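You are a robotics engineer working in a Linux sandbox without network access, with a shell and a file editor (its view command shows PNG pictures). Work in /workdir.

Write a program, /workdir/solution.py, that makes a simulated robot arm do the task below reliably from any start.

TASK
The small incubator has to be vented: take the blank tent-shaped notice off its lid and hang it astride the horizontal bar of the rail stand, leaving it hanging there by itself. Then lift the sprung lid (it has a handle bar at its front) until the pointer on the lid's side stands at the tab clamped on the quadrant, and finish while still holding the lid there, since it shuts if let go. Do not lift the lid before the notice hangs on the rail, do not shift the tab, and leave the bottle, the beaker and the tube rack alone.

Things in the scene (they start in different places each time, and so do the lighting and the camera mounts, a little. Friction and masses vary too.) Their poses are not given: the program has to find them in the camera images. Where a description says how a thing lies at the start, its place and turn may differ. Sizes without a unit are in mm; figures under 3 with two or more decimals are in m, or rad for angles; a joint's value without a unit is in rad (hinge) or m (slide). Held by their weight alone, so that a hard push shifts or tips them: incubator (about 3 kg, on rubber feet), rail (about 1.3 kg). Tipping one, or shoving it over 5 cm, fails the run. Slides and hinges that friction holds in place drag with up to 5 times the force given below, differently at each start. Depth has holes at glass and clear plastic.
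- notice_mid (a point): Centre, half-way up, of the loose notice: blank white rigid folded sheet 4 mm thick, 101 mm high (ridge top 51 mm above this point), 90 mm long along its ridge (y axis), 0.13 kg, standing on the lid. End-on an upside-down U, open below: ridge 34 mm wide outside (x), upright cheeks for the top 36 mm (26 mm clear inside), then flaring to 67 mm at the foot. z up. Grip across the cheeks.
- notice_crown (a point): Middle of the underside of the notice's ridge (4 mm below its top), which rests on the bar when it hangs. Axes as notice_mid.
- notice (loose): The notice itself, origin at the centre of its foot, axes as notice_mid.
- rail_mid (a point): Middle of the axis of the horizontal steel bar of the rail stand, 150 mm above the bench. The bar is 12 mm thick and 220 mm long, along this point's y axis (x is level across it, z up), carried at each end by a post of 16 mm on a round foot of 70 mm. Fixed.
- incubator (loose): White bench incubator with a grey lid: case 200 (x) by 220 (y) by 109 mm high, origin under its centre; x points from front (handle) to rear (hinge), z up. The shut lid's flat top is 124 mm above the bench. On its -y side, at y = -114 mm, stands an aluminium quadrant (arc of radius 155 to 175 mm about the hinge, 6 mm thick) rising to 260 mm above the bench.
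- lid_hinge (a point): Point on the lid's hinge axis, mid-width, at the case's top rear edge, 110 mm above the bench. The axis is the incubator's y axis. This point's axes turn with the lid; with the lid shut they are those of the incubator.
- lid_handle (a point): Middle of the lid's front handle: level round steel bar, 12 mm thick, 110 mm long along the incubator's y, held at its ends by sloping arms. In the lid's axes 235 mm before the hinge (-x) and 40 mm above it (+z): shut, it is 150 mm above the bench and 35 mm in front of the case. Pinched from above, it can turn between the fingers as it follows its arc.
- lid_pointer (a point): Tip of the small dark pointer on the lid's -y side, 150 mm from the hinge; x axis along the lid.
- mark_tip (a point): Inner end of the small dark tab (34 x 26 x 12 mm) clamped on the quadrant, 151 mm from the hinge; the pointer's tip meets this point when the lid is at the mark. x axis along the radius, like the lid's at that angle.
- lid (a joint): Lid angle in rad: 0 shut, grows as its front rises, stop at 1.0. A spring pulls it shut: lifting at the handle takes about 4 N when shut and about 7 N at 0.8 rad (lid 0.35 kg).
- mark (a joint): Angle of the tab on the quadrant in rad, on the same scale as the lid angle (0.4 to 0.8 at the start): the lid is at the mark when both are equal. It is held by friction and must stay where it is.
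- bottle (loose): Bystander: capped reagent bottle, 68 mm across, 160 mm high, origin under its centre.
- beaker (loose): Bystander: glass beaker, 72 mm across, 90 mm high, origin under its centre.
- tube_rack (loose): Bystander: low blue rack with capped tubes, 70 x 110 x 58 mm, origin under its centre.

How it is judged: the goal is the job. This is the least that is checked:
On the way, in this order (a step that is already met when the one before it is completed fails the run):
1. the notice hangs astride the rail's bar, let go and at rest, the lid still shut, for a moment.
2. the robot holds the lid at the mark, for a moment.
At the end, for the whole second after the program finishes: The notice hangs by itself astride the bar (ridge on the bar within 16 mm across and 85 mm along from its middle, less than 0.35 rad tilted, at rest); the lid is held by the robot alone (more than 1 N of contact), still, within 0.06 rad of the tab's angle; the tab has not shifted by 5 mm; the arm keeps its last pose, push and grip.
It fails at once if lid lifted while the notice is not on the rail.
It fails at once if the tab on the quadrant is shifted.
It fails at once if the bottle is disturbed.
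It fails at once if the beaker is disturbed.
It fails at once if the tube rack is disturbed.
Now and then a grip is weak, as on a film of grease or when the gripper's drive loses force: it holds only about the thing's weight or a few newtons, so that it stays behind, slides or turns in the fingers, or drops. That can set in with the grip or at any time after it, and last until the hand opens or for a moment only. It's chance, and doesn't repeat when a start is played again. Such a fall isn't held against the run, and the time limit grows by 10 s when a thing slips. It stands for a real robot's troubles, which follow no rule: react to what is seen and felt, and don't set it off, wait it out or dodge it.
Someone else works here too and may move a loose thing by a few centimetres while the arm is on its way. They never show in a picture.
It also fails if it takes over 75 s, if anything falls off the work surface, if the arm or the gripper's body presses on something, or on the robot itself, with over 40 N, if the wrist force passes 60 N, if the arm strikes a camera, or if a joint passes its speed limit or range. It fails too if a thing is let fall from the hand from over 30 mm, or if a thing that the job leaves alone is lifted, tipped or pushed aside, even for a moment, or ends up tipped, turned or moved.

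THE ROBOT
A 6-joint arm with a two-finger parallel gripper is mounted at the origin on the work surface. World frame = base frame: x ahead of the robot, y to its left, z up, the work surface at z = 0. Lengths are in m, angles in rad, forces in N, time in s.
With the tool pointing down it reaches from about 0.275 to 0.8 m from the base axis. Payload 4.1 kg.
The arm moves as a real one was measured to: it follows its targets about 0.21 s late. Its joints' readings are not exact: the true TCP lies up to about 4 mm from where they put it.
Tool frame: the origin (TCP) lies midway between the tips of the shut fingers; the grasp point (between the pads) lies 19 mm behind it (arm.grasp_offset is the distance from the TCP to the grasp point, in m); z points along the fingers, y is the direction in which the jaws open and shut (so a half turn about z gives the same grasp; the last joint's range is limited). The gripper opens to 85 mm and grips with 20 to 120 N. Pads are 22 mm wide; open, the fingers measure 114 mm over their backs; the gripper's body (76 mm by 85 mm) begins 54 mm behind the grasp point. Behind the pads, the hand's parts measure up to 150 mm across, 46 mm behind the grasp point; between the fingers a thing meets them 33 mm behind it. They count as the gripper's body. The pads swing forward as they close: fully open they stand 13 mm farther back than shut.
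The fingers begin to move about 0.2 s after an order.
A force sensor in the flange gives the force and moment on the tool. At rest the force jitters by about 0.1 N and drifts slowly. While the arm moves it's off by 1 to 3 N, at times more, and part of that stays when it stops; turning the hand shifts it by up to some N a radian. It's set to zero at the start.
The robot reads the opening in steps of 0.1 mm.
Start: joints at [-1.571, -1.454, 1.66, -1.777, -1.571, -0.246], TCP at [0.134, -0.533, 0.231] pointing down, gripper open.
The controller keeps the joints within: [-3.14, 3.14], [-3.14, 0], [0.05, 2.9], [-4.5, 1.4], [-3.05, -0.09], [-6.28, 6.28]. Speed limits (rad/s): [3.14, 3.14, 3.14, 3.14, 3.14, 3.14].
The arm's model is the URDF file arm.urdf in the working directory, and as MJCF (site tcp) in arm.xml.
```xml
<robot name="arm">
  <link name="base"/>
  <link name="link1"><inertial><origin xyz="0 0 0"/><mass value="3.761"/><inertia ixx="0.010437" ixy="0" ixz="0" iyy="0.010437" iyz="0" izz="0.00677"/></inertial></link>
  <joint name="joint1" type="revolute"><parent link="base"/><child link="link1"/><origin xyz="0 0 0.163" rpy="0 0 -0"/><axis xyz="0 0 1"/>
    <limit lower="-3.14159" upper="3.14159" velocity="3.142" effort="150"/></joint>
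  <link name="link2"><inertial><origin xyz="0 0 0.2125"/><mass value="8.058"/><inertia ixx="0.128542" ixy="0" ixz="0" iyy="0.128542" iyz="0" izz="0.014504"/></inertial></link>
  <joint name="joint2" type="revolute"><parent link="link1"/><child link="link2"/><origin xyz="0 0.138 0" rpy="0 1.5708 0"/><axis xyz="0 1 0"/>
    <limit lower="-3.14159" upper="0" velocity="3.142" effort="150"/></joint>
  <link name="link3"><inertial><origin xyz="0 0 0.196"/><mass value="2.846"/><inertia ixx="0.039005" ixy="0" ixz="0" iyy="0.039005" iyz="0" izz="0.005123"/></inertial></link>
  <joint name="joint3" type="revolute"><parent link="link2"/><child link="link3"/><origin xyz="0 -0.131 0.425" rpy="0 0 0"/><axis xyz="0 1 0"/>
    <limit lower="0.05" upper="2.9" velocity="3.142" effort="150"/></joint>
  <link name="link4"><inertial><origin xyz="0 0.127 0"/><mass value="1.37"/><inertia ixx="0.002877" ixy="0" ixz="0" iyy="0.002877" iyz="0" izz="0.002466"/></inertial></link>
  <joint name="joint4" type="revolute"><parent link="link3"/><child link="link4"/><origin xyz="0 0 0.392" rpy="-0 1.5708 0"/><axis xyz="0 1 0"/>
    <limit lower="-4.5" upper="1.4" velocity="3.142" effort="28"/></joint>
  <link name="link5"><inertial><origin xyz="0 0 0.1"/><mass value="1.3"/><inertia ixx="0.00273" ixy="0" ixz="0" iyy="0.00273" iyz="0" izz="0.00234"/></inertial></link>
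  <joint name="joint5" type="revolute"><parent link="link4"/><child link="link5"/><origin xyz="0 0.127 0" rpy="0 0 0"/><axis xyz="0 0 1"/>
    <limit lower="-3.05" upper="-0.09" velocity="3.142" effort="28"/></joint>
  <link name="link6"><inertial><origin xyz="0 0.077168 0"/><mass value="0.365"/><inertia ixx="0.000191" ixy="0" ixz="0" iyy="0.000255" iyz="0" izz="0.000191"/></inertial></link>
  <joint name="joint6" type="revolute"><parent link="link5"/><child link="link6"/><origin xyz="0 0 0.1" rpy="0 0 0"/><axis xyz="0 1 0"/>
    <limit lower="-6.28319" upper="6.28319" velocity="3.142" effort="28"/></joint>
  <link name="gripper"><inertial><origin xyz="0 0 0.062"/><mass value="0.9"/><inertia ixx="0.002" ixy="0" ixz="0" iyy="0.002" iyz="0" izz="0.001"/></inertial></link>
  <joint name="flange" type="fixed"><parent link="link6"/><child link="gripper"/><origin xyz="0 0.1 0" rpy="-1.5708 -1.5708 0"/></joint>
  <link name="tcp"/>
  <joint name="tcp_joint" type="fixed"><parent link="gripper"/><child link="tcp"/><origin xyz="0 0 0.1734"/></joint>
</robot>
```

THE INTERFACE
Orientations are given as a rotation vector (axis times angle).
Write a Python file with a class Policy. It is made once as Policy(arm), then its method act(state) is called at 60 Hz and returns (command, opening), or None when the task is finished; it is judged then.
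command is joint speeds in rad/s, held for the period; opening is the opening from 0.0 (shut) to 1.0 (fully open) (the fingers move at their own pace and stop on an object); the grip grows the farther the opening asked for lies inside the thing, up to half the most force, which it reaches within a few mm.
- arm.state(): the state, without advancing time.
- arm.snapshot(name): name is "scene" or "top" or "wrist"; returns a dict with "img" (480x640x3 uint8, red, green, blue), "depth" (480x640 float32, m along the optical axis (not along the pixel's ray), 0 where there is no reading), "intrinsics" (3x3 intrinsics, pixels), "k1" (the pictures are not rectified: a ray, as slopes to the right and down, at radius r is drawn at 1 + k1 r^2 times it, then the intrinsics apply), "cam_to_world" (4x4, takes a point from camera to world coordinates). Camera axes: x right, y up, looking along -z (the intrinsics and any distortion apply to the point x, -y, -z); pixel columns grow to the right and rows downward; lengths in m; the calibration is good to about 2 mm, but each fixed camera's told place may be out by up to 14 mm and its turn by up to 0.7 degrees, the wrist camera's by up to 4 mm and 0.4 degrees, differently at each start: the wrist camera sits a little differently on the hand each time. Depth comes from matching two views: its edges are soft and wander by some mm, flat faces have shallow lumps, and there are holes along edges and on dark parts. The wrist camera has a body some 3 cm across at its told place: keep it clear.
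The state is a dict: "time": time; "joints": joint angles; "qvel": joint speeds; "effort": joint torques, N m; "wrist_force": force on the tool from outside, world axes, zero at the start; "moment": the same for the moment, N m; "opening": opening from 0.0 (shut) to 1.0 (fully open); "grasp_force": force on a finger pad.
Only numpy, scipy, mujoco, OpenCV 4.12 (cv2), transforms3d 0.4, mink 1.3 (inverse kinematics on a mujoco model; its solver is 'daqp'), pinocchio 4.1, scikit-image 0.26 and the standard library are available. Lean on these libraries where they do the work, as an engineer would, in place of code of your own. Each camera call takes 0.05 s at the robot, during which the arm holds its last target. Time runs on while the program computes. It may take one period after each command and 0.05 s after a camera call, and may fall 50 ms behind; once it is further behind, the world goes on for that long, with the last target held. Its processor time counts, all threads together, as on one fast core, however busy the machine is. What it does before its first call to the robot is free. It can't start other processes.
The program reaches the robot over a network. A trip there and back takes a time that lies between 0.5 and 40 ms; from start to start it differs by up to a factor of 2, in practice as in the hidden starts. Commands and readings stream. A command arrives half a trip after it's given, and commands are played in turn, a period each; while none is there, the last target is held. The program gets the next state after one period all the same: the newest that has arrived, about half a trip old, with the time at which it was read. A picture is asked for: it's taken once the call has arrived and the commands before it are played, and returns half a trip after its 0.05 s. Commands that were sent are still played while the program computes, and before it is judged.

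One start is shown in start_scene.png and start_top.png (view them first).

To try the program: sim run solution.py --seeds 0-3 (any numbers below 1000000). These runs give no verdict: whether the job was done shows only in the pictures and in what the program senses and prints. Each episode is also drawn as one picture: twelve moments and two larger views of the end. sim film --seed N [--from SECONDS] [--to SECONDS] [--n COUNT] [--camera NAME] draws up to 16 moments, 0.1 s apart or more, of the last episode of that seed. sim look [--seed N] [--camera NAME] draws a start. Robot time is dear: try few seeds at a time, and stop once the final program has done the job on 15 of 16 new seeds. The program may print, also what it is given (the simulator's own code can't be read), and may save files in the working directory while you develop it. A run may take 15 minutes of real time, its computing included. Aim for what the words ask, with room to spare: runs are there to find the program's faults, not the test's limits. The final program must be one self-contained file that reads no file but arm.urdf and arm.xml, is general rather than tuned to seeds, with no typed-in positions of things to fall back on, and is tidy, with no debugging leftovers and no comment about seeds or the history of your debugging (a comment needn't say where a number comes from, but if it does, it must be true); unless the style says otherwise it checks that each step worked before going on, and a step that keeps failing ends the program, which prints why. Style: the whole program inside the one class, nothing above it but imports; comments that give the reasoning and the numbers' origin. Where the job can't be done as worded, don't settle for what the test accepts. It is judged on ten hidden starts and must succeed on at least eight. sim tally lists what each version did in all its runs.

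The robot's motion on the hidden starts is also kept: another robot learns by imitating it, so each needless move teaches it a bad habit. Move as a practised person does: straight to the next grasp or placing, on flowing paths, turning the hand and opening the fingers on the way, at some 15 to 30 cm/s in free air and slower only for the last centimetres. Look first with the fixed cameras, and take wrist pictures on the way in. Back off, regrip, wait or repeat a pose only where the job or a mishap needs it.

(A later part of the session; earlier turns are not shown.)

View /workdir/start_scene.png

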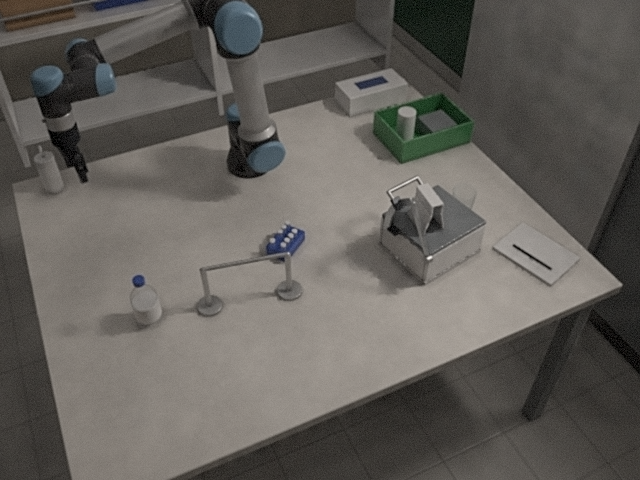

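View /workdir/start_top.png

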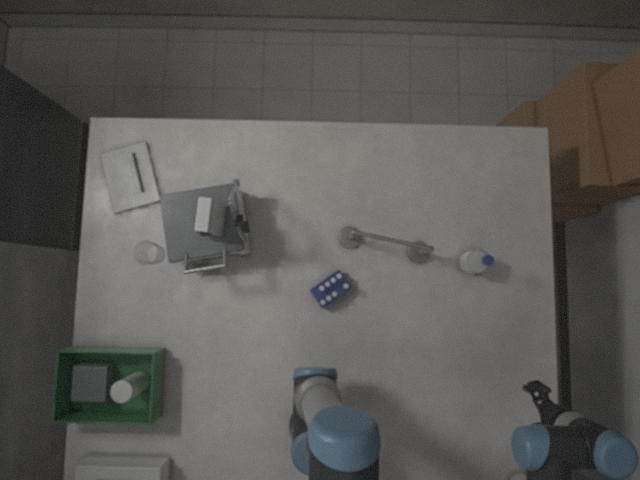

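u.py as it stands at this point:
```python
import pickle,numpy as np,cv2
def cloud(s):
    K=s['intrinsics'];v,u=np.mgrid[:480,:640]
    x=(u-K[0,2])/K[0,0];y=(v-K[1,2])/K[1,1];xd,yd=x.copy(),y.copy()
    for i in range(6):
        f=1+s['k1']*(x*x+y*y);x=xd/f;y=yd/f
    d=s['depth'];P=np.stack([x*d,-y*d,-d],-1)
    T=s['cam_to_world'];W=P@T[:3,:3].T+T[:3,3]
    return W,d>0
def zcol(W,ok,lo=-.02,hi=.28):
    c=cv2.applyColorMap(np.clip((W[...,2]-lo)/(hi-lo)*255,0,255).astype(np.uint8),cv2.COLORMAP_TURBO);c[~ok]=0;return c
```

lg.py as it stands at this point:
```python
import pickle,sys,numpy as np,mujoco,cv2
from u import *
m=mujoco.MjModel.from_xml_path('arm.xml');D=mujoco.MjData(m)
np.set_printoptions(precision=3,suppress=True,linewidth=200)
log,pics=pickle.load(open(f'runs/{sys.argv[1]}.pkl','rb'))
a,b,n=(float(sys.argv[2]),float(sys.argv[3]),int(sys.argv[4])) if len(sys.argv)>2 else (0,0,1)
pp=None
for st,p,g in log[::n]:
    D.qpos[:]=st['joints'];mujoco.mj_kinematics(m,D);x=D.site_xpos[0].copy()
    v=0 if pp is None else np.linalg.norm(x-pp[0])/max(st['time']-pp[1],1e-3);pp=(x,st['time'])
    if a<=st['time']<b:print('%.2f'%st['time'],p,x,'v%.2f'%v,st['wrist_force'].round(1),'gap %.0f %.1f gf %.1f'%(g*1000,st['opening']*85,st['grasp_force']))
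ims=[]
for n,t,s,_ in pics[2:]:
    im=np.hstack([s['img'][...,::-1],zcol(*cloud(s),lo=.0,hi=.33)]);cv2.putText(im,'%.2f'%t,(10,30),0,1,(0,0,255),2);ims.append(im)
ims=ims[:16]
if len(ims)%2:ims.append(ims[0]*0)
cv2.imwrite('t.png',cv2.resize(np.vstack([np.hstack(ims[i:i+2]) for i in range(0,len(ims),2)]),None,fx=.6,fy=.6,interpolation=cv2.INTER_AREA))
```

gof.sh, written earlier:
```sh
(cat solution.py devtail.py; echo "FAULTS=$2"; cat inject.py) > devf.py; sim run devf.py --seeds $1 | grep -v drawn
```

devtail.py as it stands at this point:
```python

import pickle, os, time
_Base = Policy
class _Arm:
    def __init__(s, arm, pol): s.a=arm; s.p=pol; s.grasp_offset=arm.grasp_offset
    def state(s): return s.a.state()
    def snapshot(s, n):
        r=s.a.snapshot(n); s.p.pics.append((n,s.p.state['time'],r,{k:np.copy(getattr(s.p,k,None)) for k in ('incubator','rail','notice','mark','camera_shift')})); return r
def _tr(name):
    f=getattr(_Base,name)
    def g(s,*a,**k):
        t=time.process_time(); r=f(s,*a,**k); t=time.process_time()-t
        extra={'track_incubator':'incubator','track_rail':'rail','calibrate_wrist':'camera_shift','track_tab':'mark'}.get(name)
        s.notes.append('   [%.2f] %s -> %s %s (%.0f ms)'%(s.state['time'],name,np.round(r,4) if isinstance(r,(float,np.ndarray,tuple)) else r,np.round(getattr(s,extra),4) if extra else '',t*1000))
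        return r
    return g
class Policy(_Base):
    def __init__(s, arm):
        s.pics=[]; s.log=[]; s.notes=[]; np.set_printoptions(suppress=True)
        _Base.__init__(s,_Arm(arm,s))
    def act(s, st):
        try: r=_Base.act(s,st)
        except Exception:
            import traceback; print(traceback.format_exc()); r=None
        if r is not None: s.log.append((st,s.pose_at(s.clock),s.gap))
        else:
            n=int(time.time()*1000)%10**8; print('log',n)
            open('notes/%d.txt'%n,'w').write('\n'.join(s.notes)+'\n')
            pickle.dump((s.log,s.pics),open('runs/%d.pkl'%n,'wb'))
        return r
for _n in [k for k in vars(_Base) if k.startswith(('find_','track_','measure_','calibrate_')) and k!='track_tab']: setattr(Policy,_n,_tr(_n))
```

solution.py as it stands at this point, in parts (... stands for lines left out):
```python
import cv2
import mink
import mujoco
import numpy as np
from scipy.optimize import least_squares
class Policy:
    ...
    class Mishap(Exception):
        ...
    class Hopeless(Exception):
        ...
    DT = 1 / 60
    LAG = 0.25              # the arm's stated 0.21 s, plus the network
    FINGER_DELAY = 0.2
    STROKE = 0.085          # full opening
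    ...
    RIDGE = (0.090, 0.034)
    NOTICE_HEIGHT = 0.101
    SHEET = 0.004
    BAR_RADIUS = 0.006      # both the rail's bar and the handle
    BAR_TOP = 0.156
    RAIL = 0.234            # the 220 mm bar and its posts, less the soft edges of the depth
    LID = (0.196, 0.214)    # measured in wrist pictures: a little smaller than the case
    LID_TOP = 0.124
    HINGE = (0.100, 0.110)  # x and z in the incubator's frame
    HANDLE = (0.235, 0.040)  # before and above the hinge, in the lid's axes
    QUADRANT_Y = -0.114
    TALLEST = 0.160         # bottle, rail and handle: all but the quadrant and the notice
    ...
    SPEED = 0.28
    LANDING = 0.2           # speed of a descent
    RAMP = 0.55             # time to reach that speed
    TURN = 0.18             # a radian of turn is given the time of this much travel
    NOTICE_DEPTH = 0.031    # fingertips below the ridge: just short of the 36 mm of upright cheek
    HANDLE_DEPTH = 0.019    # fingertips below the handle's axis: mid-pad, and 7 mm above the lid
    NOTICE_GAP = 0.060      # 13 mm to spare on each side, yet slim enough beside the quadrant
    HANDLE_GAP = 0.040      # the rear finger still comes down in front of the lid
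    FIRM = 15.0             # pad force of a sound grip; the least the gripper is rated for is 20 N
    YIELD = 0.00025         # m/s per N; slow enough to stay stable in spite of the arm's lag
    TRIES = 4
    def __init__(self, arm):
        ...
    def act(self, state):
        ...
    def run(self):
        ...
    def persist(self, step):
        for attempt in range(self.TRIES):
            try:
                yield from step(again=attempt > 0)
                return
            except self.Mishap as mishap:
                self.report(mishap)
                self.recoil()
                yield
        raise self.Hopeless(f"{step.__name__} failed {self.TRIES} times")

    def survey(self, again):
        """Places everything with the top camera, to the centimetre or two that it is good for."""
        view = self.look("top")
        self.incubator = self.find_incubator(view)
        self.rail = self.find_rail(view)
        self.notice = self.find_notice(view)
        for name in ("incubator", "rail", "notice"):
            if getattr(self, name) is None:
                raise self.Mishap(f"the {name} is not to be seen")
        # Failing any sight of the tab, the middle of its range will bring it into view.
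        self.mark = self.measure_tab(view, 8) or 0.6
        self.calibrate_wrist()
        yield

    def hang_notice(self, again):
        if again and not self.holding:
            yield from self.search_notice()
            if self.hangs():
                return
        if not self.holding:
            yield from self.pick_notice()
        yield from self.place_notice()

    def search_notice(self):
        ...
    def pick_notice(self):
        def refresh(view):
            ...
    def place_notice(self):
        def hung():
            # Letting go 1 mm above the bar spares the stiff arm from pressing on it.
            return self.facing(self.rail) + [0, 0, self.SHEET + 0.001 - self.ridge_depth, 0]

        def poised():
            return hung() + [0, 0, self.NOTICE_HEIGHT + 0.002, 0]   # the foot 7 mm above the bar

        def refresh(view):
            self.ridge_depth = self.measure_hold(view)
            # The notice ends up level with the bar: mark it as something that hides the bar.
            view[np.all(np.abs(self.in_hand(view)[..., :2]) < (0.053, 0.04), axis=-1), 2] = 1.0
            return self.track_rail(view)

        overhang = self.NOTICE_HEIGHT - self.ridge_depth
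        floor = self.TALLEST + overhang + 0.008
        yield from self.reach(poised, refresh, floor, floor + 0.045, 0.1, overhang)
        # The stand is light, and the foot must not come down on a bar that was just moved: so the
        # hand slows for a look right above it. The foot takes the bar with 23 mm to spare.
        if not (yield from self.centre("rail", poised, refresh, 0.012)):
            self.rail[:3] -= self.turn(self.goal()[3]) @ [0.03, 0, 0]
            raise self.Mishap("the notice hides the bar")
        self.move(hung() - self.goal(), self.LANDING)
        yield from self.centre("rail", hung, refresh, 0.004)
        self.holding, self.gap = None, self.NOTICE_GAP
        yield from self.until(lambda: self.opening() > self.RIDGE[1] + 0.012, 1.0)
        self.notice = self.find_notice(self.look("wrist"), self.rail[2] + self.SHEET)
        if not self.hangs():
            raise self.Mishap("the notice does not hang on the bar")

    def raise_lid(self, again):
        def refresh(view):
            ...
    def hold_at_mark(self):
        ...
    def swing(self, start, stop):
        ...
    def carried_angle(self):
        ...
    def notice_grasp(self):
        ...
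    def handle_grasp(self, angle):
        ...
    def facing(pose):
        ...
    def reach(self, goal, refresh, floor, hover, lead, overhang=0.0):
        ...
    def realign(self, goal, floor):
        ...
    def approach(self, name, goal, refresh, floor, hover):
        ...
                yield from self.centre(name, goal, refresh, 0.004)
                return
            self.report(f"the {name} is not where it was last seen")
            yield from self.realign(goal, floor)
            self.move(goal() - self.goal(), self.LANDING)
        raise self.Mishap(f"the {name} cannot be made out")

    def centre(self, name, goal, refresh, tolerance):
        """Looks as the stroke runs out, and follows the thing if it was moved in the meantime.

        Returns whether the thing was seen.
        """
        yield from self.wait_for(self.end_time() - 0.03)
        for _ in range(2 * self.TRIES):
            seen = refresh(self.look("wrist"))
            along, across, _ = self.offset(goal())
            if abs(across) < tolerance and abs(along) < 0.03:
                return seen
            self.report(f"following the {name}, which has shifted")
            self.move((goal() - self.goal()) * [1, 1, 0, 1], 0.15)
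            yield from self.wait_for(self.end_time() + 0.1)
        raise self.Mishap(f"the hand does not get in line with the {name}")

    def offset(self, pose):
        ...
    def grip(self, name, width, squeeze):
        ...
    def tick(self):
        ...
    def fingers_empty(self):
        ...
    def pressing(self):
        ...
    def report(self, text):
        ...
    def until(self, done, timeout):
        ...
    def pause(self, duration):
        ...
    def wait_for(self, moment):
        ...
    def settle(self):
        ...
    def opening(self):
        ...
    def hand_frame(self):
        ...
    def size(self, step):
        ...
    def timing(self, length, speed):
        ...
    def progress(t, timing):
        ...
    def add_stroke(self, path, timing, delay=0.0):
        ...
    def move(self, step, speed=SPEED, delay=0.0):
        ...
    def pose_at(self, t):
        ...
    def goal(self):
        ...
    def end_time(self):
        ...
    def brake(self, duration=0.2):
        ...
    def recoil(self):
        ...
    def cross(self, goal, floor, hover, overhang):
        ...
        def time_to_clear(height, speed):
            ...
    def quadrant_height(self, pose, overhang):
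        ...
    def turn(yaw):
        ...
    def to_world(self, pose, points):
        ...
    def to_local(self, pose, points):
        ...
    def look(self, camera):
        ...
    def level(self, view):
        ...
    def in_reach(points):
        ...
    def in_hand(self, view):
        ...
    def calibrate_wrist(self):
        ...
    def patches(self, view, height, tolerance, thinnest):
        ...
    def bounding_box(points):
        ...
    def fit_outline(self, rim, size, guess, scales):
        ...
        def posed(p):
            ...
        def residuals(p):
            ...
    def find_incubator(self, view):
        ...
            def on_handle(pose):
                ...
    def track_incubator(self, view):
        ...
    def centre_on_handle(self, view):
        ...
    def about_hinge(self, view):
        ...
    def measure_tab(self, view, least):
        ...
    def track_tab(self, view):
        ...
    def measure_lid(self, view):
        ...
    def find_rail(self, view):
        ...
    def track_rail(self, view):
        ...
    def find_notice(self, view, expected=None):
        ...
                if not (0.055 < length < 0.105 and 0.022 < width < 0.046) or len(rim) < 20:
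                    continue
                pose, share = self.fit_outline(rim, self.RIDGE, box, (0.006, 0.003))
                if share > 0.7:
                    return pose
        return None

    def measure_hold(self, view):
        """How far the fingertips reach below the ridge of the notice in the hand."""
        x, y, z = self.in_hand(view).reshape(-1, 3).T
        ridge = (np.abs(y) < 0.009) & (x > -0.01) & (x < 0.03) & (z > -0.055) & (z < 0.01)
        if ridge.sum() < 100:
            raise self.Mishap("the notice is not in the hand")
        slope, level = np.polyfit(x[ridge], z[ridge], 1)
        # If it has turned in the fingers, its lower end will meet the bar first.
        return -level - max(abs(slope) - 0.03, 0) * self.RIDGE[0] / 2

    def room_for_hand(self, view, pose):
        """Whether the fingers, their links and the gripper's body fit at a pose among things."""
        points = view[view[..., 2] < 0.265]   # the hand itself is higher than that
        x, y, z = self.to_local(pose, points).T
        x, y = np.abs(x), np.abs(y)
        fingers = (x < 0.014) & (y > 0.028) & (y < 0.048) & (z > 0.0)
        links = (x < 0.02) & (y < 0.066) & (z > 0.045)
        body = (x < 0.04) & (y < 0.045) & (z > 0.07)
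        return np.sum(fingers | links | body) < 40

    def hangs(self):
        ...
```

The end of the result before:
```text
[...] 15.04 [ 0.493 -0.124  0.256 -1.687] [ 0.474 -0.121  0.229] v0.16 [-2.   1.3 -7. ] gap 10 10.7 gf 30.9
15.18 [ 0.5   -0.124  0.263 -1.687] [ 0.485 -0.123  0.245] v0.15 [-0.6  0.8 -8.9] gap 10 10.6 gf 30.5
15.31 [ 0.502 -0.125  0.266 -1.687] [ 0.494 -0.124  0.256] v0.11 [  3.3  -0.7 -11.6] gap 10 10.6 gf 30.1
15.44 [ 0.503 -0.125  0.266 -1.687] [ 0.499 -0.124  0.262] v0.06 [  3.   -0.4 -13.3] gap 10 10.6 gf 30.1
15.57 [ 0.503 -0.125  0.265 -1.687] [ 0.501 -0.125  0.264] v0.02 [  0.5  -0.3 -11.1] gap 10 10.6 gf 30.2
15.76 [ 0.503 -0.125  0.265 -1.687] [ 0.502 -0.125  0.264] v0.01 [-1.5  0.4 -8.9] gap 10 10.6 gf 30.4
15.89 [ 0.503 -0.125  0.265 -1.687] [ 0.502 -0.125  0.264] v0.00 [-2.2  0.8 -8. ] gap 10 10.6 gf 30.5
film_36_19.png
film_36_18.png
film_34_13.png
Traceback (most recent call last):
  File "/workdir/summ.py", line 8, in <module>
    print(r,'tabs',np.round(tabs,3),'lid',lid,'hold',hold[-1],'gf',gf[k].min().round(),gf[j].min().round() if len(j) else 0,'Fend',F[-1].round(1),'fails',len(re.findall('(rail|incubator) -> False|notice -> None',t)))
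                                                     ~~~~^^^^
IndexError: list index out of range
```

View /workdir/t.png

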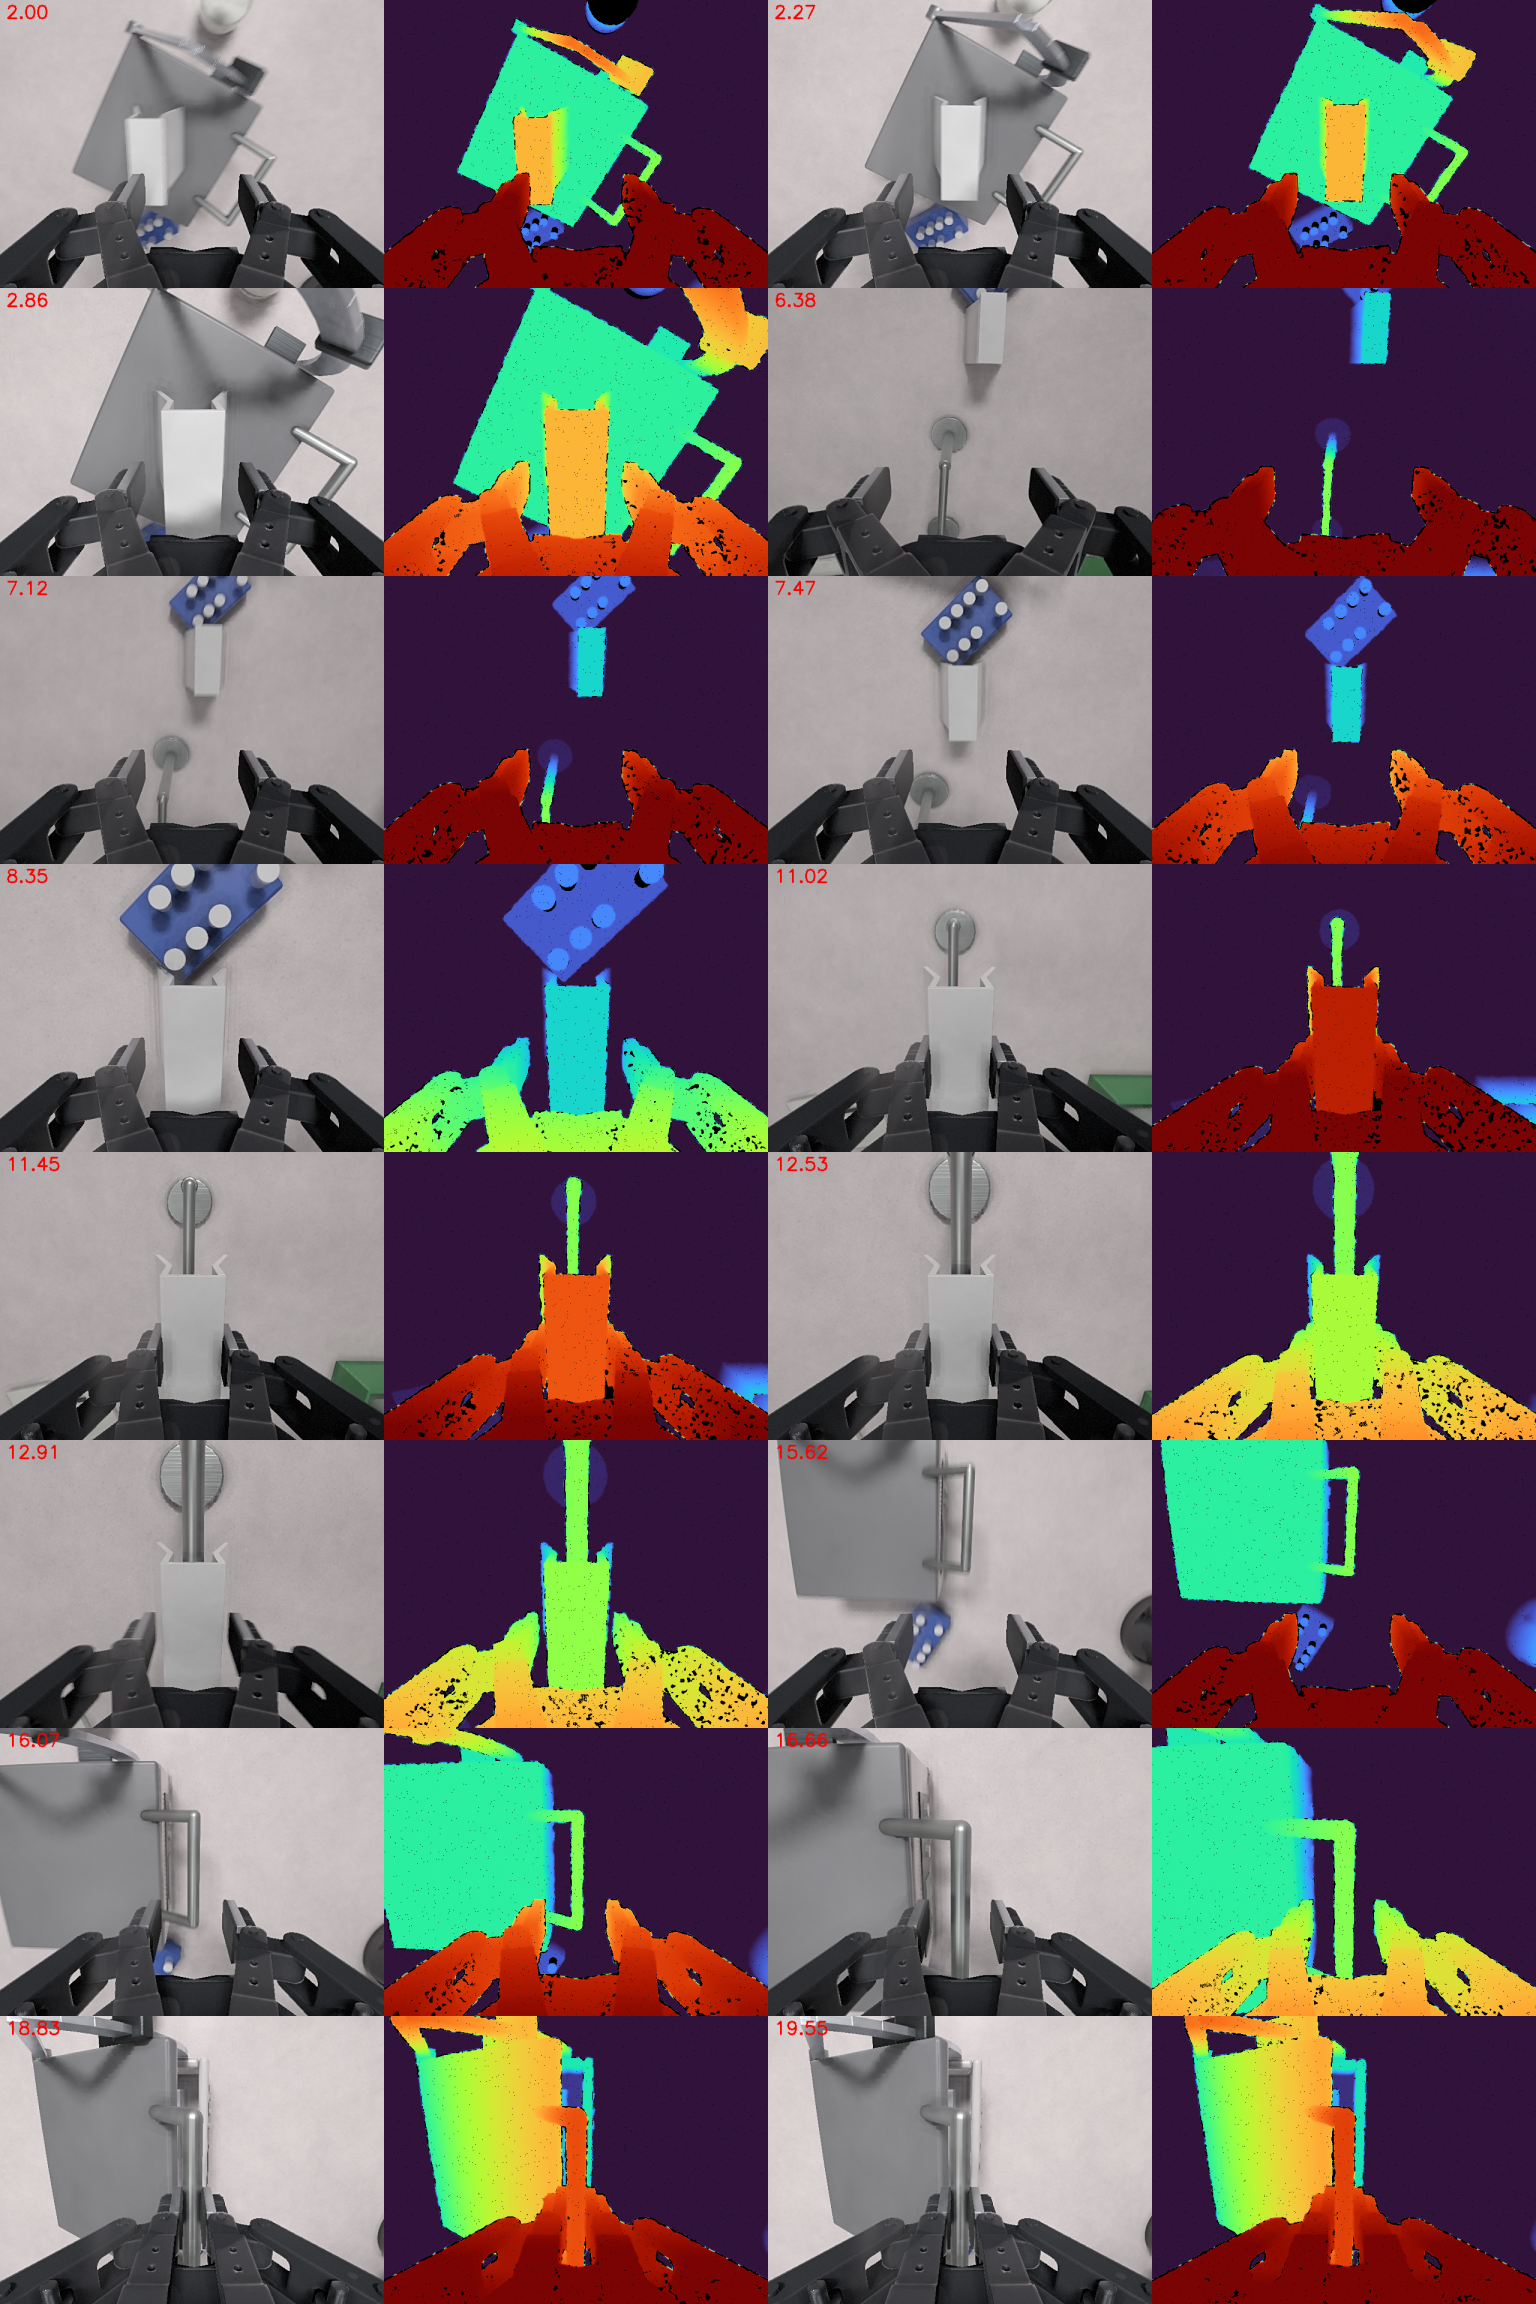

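```bash
cd /workdir; sed -i "s/hold\[-1\]/hold[-1:]/" summ.py; python - <<'E'
s=open('solution.py').read()
s=s.replace('''def centre(self, name, goal, refresh, tolerance):
        """Looks as the stroke runs out, and follows the thing if it was moved in the meantime.

        Returns whether the thing was seen.
        """
        yield from self.wait_for(self.end_time() - 0.03)''','''def centre(self, name, goal, refresh, tolerance, lead=0.03):
        """Looks `lead` before the strokes run out, and follows the thing if it has been moved.

        Returns whether the thing was seen.
        """
        yield from self.wait_for(self.end_time() - lead)''')
s=s.replace('self.centre("rail", poised, refresh, 0.012)','self.centre("rail", poised, refresh, 0.012, 0.2)')
open('solution.py','w').write(s)
E
cat > inj2.py <<'E'

_P2=Policy
class Policy(_P2):
    def raise_lid(s, again):
        out=[]
        for i in range(30):
            x,y,z=s.in_hand(s.look('wrist')).reshape(-1,3).T
            k=(abs(y)<.011)&(x>-.01)&(x<.035)&(z>-.045)&(z<-.015)
            c=np.linalg.lstsq(np.c_[x[k],y[k],np.ones(k.sum())],z[k],rcond=None)[0]
            out.append((round(s.state['time'],2),round(c[1],3)));yield from s.pause(.04)
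        print([(float(a),float(b)) for a,b in out])
    def track_rail(s,view):
        r=_P2.track_rail(s,view)
        if r: s.rail[:3]=s.to_world(s.rail,np.array([0,.004,0]))
        return r
E
cat solution.py devtail.py inj2.py > devf.py; sim run devf.py --seeds 14 | grep -v drawn
cat > inj3.py <<'E'

_P2=Policy
class Policy(_P2):
    bad=True
    def recoil(s):
        s.bad=False;_P2.recoil(s)
    def track_rail(s,view):
        r=_P2.track_rail(s,view)
        if r and s.bad: s.rail[:3]=s.to_world(s.rail,np.array([0,.031,0]))
        return r
E
cat solution.py devtail.py inj3.py > devf.py; sim run devf.py --seeds 14 | grep -v drawn;  sh gof.sh 10-12 "{'notice':1.1}"
```

```text
seed 14: stopped at 10.47 s: the program stopped with an error, or used up its computing time (10.47 s)
  peaks (forces smoothed over 0.04 s; joint_speed as a share of its limit): {'wrist_N': 2.82, 'joint_speed': 0.21}
  printed:
    Traceback (most recent call last):
      File "/workdir/devf.py", line 822, in act
        pickle.dump((s.log,s.pics),open('runs/%d.pkl'%n,'wb'))
        ~~~~~~~~~~~^^^^^^^^^^^^^^^^^^^^^^^^^^^^^^^^^^^^^^^^^^^
    OSError: [Errno 27] File too large
    [(7.49, 0.093), (7.6, 0.166), (7.7, 0.129), (7.8, 0.036), (7.9, 0.007), (8.0, 0.086), (8.1, 0.16), (8.2, 0.138), (8.31, 0.049), (8.41, 0.014), (8.51, 0.079), (8.61, 0.15), (8.71, 0.134), (8.81, 0.051), (8.91, 0.019), (9.01, 0.068), (9.12, 0.144), (9.22, 0.129), (9.32, 0.062), (9.42, 0.026), (9.52, 0.066), (9.62, 0.129), (9.72, 0.136), (9.82, 0.069), (9.93, 0.029), (10.03, 0.066), (10.12, 0.123), (10.22, 0.127), (10.32, 0.081), (10.43, 0.039)]
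    10.5 s: the notice hangs on the rail and the lid is held at the tab
    log 24266592
1 run
seed 14: ran (16.45 s)
  peaks (forces smoothed over 0.04 s; joint_speed as a share of its limit): {'wrist_N': 33.9, 'joint_speed': 0.21}
  printed:
    7.0 s: the hand has met an obstacle
    15.2 s: the notice hangs on the rail and the lid is held at the tab
    log 24284624
1 run
seed 10: ran (11.52 s)
  peaks (forces smoothed over 0.04 s; joint_speed as a share of its limit): {'wrist_N': 2.42, 'joint_speed': 0.43}
  printed:
    6.7 s: the notice slipped out of the fingers
    10.2 s: giving up, the notice is out of sight or has fallen over, and cannot be gripped
    log 24300796
seed 11: ran (11.19 s)
  peaks (forces smoothed over 0.04 s; joint_speed as a share of its limit): {'wrist_N': 3.08, 'joint_speed': 0.28}
  printed:
    6.4 s: the notice slipped out of the fingers
    9.9 s: giving up, the notice is out of sight or has fallen over, and cannot be gripped
    log 24302892
seed 12: ran (9.96 s, 0.06 s of it while the program computed)
  peaks (forces smoothed over 0.04 s; joint_speed as a share of its limit): {'wrist_N': 2.83, 'joint_speed': 0.41}
  printed:
    5.1 s: the notice slipped out of the fingers
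    8.6 s: giving up, the notice is out of sight or has fallen over, and cannot be gripped
    log 24298965
3 run
```

```bash
cd /workdir; rm -f runs/24266592.pkl; cat > v3.py <<'E'
from u import *
import sys
rows=[]
for r in sys.argv[1:]:
    log,pics=pickle.load(open(f'runs/{r}.pkl','rb'))
    rows.append(np.hstack([pics[i][2]['img'][...,::-1] for i in (-6,-4,-1)]))
cv2.imwrite('t.png',np.vstack(rows))
E
python v3.py 24300796 24302892 24298965; python lg.py 24284624 6.5 8 3 >o.txt; cat o.txt;python v3.py 24300796 24302892 24298965
```

View /workdir/t.png

```text
6.56 [ 0.671  0.138  0.235 -1.401] [0.673 0.139 0.248] v0.07 [ 0.   0.2 -1.5] gap 22 33.0 gf 62.0
6.61 [ 0.671  0.138  0.232 -1.401] [0.672 0.139 0.245] v0.07 [ 0.1  0.1 -1. ] gap 22 33.0 gf 62.0
6.66 [ 0.671  0.138  0.23  -1.401] [0.672 0.139 0.242] v0.06 [ 0.5  0.2 -0.4] gap 22 33.0 gf 62.0
6.71 [ 0.671  0.138  0.228 -1.401] [0.671 0.139 0.239] v0.06 [-0.   1.2 -1.4] gap 22 33.0 gf 62.0
6.76 [ 0.671  0.138  0.225 -1.402] [0.671 0.139 0.236] v0.05 [ 0.3  0.7 -1.7] gap 22 33.0 gf 62.0
6.81 [ 0.671  0.139  0.22  -1.402] [0.671 0.139 0.234] v0.05 [-0.1  0.3 -2.2] gap 22 33.0 gf 62.0
6.86 [ 0.671  0.139  0.214 -1.402] [0.671 0.139 0.231] v0.05 [-0.4 -0.3 -1.8] gap 22 33.0 gf 62.0
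6.91 [ 0.671  0.139  0.207 -1.402] [0.671 0.139 0.228] v0.06 [-0.3 -0.1 -1.7] gap 22 33.0 gf 62.0
6.96 [ 0.671  0.139  0.2   -1.402] [0.671 0.139 0.224] v0.08 [-16.5   1.9  48.9] gap 22 33.0 gf 69.8
7.01 [ 0.671  0.139  0.223 -1.402] [0.673 0.139 0.223] v0.04 [ 3.   1.6 38.7] gap 22 33.0 gf 66.6
7.06 [ 0.671  0.139  0.233 -1.402] [0.673 0.139 0.219] v0.08 [-0.4  0.1 -3.2] gap 22 33.0 gf 61.7
7.11 [ 0.671  0.139  0.236 -1.403] [0.671 0.139 0.215] v0.07 [ 1.1  0.6 -5.7] gap 22 33.0 gf 61.7
7.16 [ 0.671  0.139  0.241 -1.403] [0.671 0.139 0.218] v0.06 [ 0.9 -0.1 -2.6] gap 22 33.0 gf 61.7
7.21 [ 0.671  0.139  0.247 -1.403] [0.671 0.139 0.223] v0.10 [ 0.5  0.1 -1.9] gap 22 33.0 gf 61.7
7.26 [ 0.671  0.139  0.255 -1.404] [0.671 0.139 0.228] v0.10 [ 0.1 -0.4 -2.1] gap 22 33.0 gf 61.7
7.31 [ 0.67   0.139  0.263 -1.404] [0.671 0.139 0.233] v0.11 [-0.6  0.3 -1.8] gap 22 33.0 gf 61.7
7.36 [ 0.67   0.139  0.27  -1.404] [0.671 0.139 0.239] v0.12 [ 0.2  0.3 -1.8] gap 22 33.0 gf 61.7
7.41 [ 0.67   0.139  0.275 -1.404] [0.671 0.139 0.246] v0.13 [ 0.7 -0.6 -1.8] gap 22 33.0 gf 61.7
7.46 [ 0.67   0.139  0.277 -1.404] [0.671 0.139 0.253] v0.14 [-0.5  0.4 -1.2] gap 22 33.0 gf 61.7
7.56 [ 0.671  0.139  0.276 -1.404] [0.671 0.139 0.265] v0.12 [-0.3 -0.  -1.2] gap 22 33.0 gf 61.7
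7.61 [ 0.672  0.139  0.271 -1.404] [0.671 0.139 0.269] v0.08 [-0.7  0.9 -1.2] gap 22 33.0 gf 61.7
7.66 [ 0.674  0.139  0.266 -1.404] [0.671 0.139 0.271] v0.05 [-0.4  0.5 -1.6] gap 22 33.0 gf 61.7
7.71 [ 0.677  0.14   0.259 -1.405] [0.671 0.139 0.272] v0.02 [ 0.1 -0.3 -1.3] gap 22 33.0 gf 61.7
7.76 [ 0.682  0.14   0.252 -1.405] [0.672 0.139 0.271] v0.03 [-0.6  0.2 -0.7] gap 22 33.0 gf 61.7
7.81 [ 0.686  0.14   0.246 -1.406] [0.673 0.139 0.268] v0.06 [-0.7  0.7 -0.7] gap 22 33.0 gf 61.7
7.86 [ 0.689  0.141  0.24  -1.406] [0.675 0.139 0.264] v0.10 [-1.2  0.4 -1.2] gap 22 33.0 gf 61.7
7.91 [ 0.691  0.141  0.236 -1.407] [0.678 0.14  0.259] v0.11 [-1.2  0.2 -0.6] gap 22 33.0 gf 61.7
```

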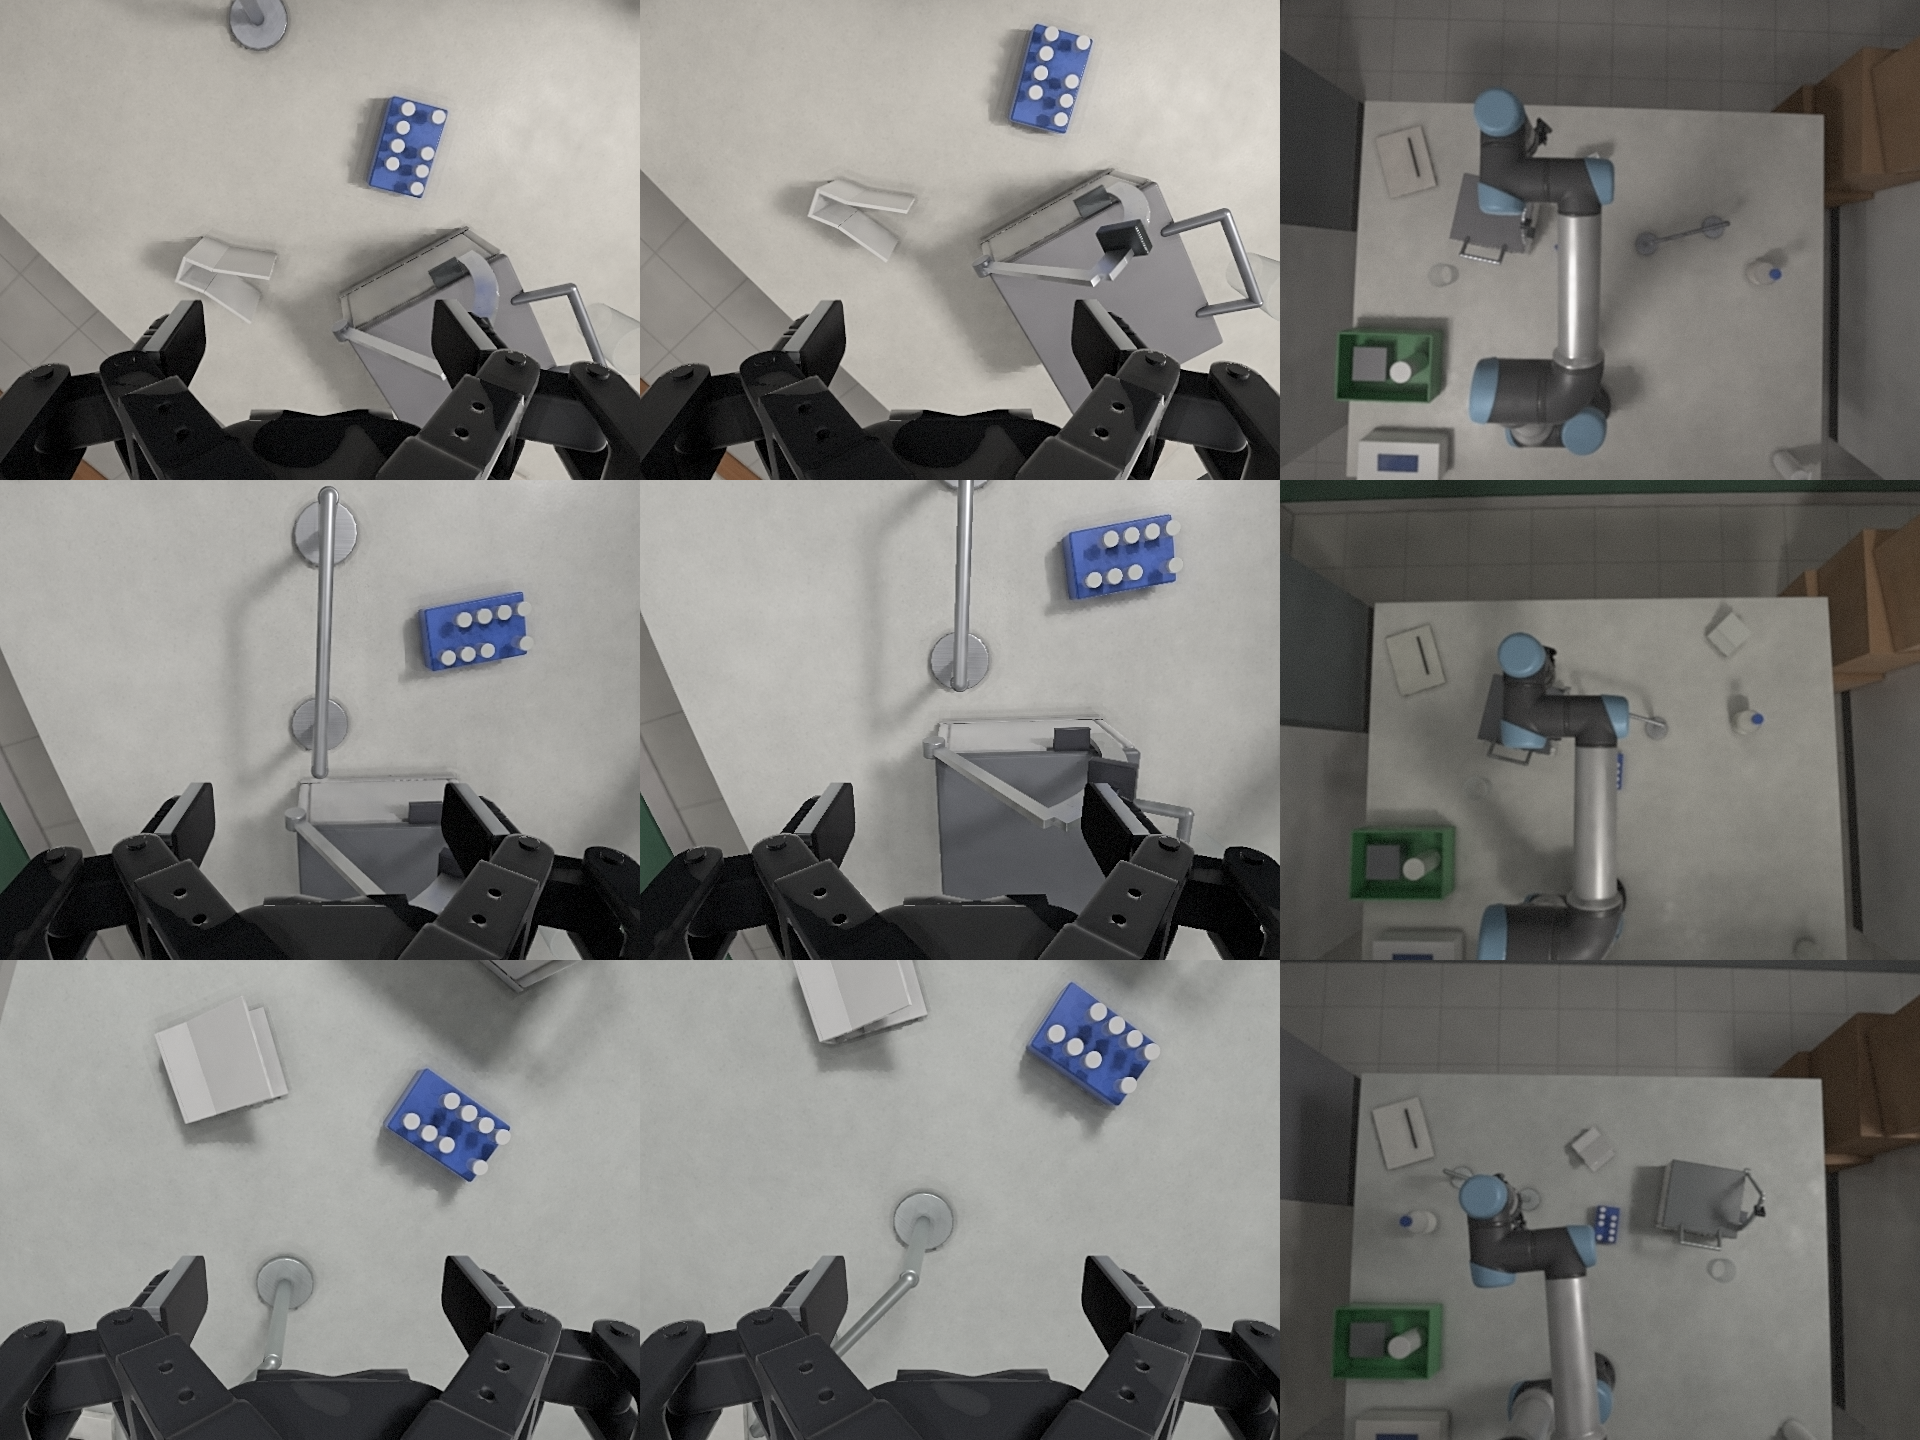

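```bash
cd /workdir; python - <<'E'
s=open('solution.py').read()
a=s.index('''        yield from self.centre("rail", hung, refresh, 0.004)''');b=s.index("    def raise_lid(")
s=s[:a]+'''        for attempt in range(self.TRIES):
            yield from self.centre("rail", hung, refresh, 0.004, 0.15)
            self.move(np.append(self.turn(self.goal()[3]) @ [0, self.offset(hung())[1], 0], 0))
            if (yield from self.let_go(0.0025 * (attempt + 1))):
                return
            self.report("the notice swings; steadying it")
            yield from self.grip("notice", self.RIDGE[1], 0.012)
        raise self.Mishap("the notice does not come to rest")

    def let_go(self, play):
        """Leaves the notice on the bar; returns whether it hangs there at rest.

        Each millimetre off centre tilts it by 0.02 rad, and let go at once it swings about that
        tilt for many seconds. So the first `play` of the opening is slow: the notice leans on a
        pad and follows it into balance.
        """
        self.holding = None
        for self.gap in np.arange(self.RIDGE[1] - 0.001, self.RIDGE[1] + play, 0.005 * self.DT):
            yield from self.tick()
        self.gap = self.NOTICE_GAP
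        yield from self.pause(0.07)
        tilts = []
        # Three pictures 0.12 s apart span half of its period, which was measured as 0.5 s.
        for _ in range(3):
            yield from self.pause(0.06)
            view = self.look("wrist")
            tilts.append(self.fit_ridge(view)[1])
        self.notice = self.find_notice(view, self.rail[2] + self.SHEET)
        if not self.hangs():
            raise self.Mishap("the notice does not hang on the bar")
        return np.ptp(tilts) < 0.03 and np.abs(tilts).max() < 0.2

'''+s[b:]
a=s.index("    def measure_hold(");b=s.index("    def room_for_hand(")
s=s[:a]+'''    def fit_ridge(self, view):
        """The ridge between the fingers: its slopes along and across, and how deep in it lies."""
        x, y, z = self.in_hand(view).reshape(-1, 3).T
        on = (np.abs(y) < 0.011) & (x > -0.01) & (x < 0.032) & (z > -0.055) & (z < 0.01)
        if on.sum() < 100:
            self.holding = None
            raise self.Mishap("the notice is not between the fingers")
        basis = np.column_stack([x[on], y[on], np.ones(on.sum())])
        return np.linalg.lstsq(basis, -z[on], rcond=None)[0]

'''+s[b:]
s=s.replace("""            self.ridge_depth = self.measure_hold(view)
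""","""            # If the notice has turned in the fingers, its lower end will meet the bar first.
            slope, _, depth = self.fit_ridge(view)
            self.ridge_depth = depth - max(abs(slope) - 0.03, 0) * self.RIDGE[0] / 2
""")
open('solution.py','w').write(s)
E
sed -i "s/'measure_','calibrate_'))/'measure_','calibrate_','fit_ridge'))/" devtail.py
sed -i "s/hold=re.findall(r'hold -> (\[-\\\\d.\]+)',t)/hold=re.findall(r'fit_ridge -> \\\\[(.*?)\\\\]',t)/; s/hold\[-1:\]/[h.split()[1] for h in hold[-3:]],hold[-4:-3]/" summ.py
cat > inj2.py <<'E'

_P2=Policy
class Policy(_P2):
    def raise_lid(s, again):
        out=[]
        for i in range(10):
            out.append(float(round(s.fit_ridge(s.look('wrist'))[1],3)));s.pics.pop();yield from s.pause(.04)
        print(out)
    def track_rail(s,view):
        r=_P2.track_rail(s,view)
        if r: s.rail[:3]=s.to_world(s.rail,np.array([0,OFF,0]))
        return r
E
(cat solution.py devtail.py inj2.py; echo OFF=0) > devf.py; sim run devf.py --seeds 12-14 | grep -v drawn
(cat solution.py devtail.py inj2.py; echo OFF=0.003) > devf.py; sim run devf.py --seeds 14 | grep -v drawn; grep fit_ridge $(ls -t notes/* | head -1)
```

```text
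seed 12: ran (11.14 s, 0.05 s of it while the program computed)
  peaks (forces smoothed over 0.04 s; joint_speed as a share of its limit): {'wrist_N': 2.89, 'joint_speed': 0.41}
  printed:
    [0.015, 0.014, 0.015, 0.013, 0.011, 0.019, 0.015, 0.013, 0.016, 0.016]
    9.8 s: the notice hangs on the rail and the lid is held at the tab
    log 24383326
seed 13: ran (10.6 s, 0.05 s of it while the program computed)
  peaks (forces smoothed over 0.04 s; joint_speed as a share of its limit): {'wrist_N': 3.18, 'joint_speed': 0.37}; upsets: ['rail was moved 32 mm at 6.0 s']
  printed:
    [0.006, 0.007, 0.003, 0.005, 0.007, 0.009, 0.006, 0.011, 0.005, 0.003]
    9.3 s: the notice hangs on the rail and the lid is held at the tab
    log 24383759
seed 14: ran (10.44 s)
  peaks (forces smoothed over 0.04 s; joint_speed as a share of its limit): {'wrist_N': 2.82, 'joint_speed': 0.21}
  printed:
    [0.005, 0.005, 0.005, -0.0, 0.006, 0.004, 0.004, 0.001, 0.004, 0.001]
    9.1 s: the notice hangs on the rail and the lid is held at the tab
    log 24382344
3 run
seed 14: ran (10.44 s)
  peaks (forces smoothed over 0.04 s; joint_speed as a share of its limit): {'wrist_N': 2.82, 'joint_speed': 0.21}
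  printed:
    [-0.063, -0.063, -0.061, -0.065, -0.06, -0.061, -0.061, -0.064, -0.061, -0.064]
    9.1 s: the notice hangs on the rail and the lid is held at the tab
    log 24404018
1 run
   [5.74] fit_ridge -> [-0.0019 -0.0027  0.0309]  (0 ms)
   [6.01] fit_ridge -> [-0.0008  0.0007  0.0309]  (0 ms)
   [6.97] fit_ridge -> [0.0009 0.0018 0.0309]  (0 ms)
   [7.89] fit_ridge -> [-0.0015 -0.0553  0.0301]  (0 ms)
   [8.01] fit_ridge -> [ 0.0012 -0.0677  0.0301]  (0 ms)
   [8.13] fit_ridge -> [ 0.0025 -0.0668  0.03  ]  (1 ms)
   [8.18] fit_ridge -> [ 0.002  -0.0635  0.0301]  (0 ms)
   [8.28] fit_ridge -> [ 0.0024 -0.0626  0.0301]  (0 ms)
   [8.38] fit_ridge -> [ 0.003  -0.0613  0.0301]  (0 ms)
   [8.48] fit_ridge -> [ 0.0044 -0.0648  0.03  ]  (0 ms)
   [8.58] fit_ridge -> [ 0.0025 -0.0597  0.0301]  (0 ms)
   [8.68] fit_ridge -> [ 0.0014 -0.0609  0.0301]  (0 ms)
   [8.79] fit_ridge -> [ 0.0024 -0.0611  0.0301]  (0 ms)
   [8.89] fit_ridge -> [ 0.0008 -0.064   0.0301]  (0 ms)
   [8.99] fit_ridge -> [ 0.0021 -0.0611  0.0301]  (0 ms)
   [9.09] fit_ridge -> [ 0.0012 -0.0644  0.0301]  (1 ms)
```

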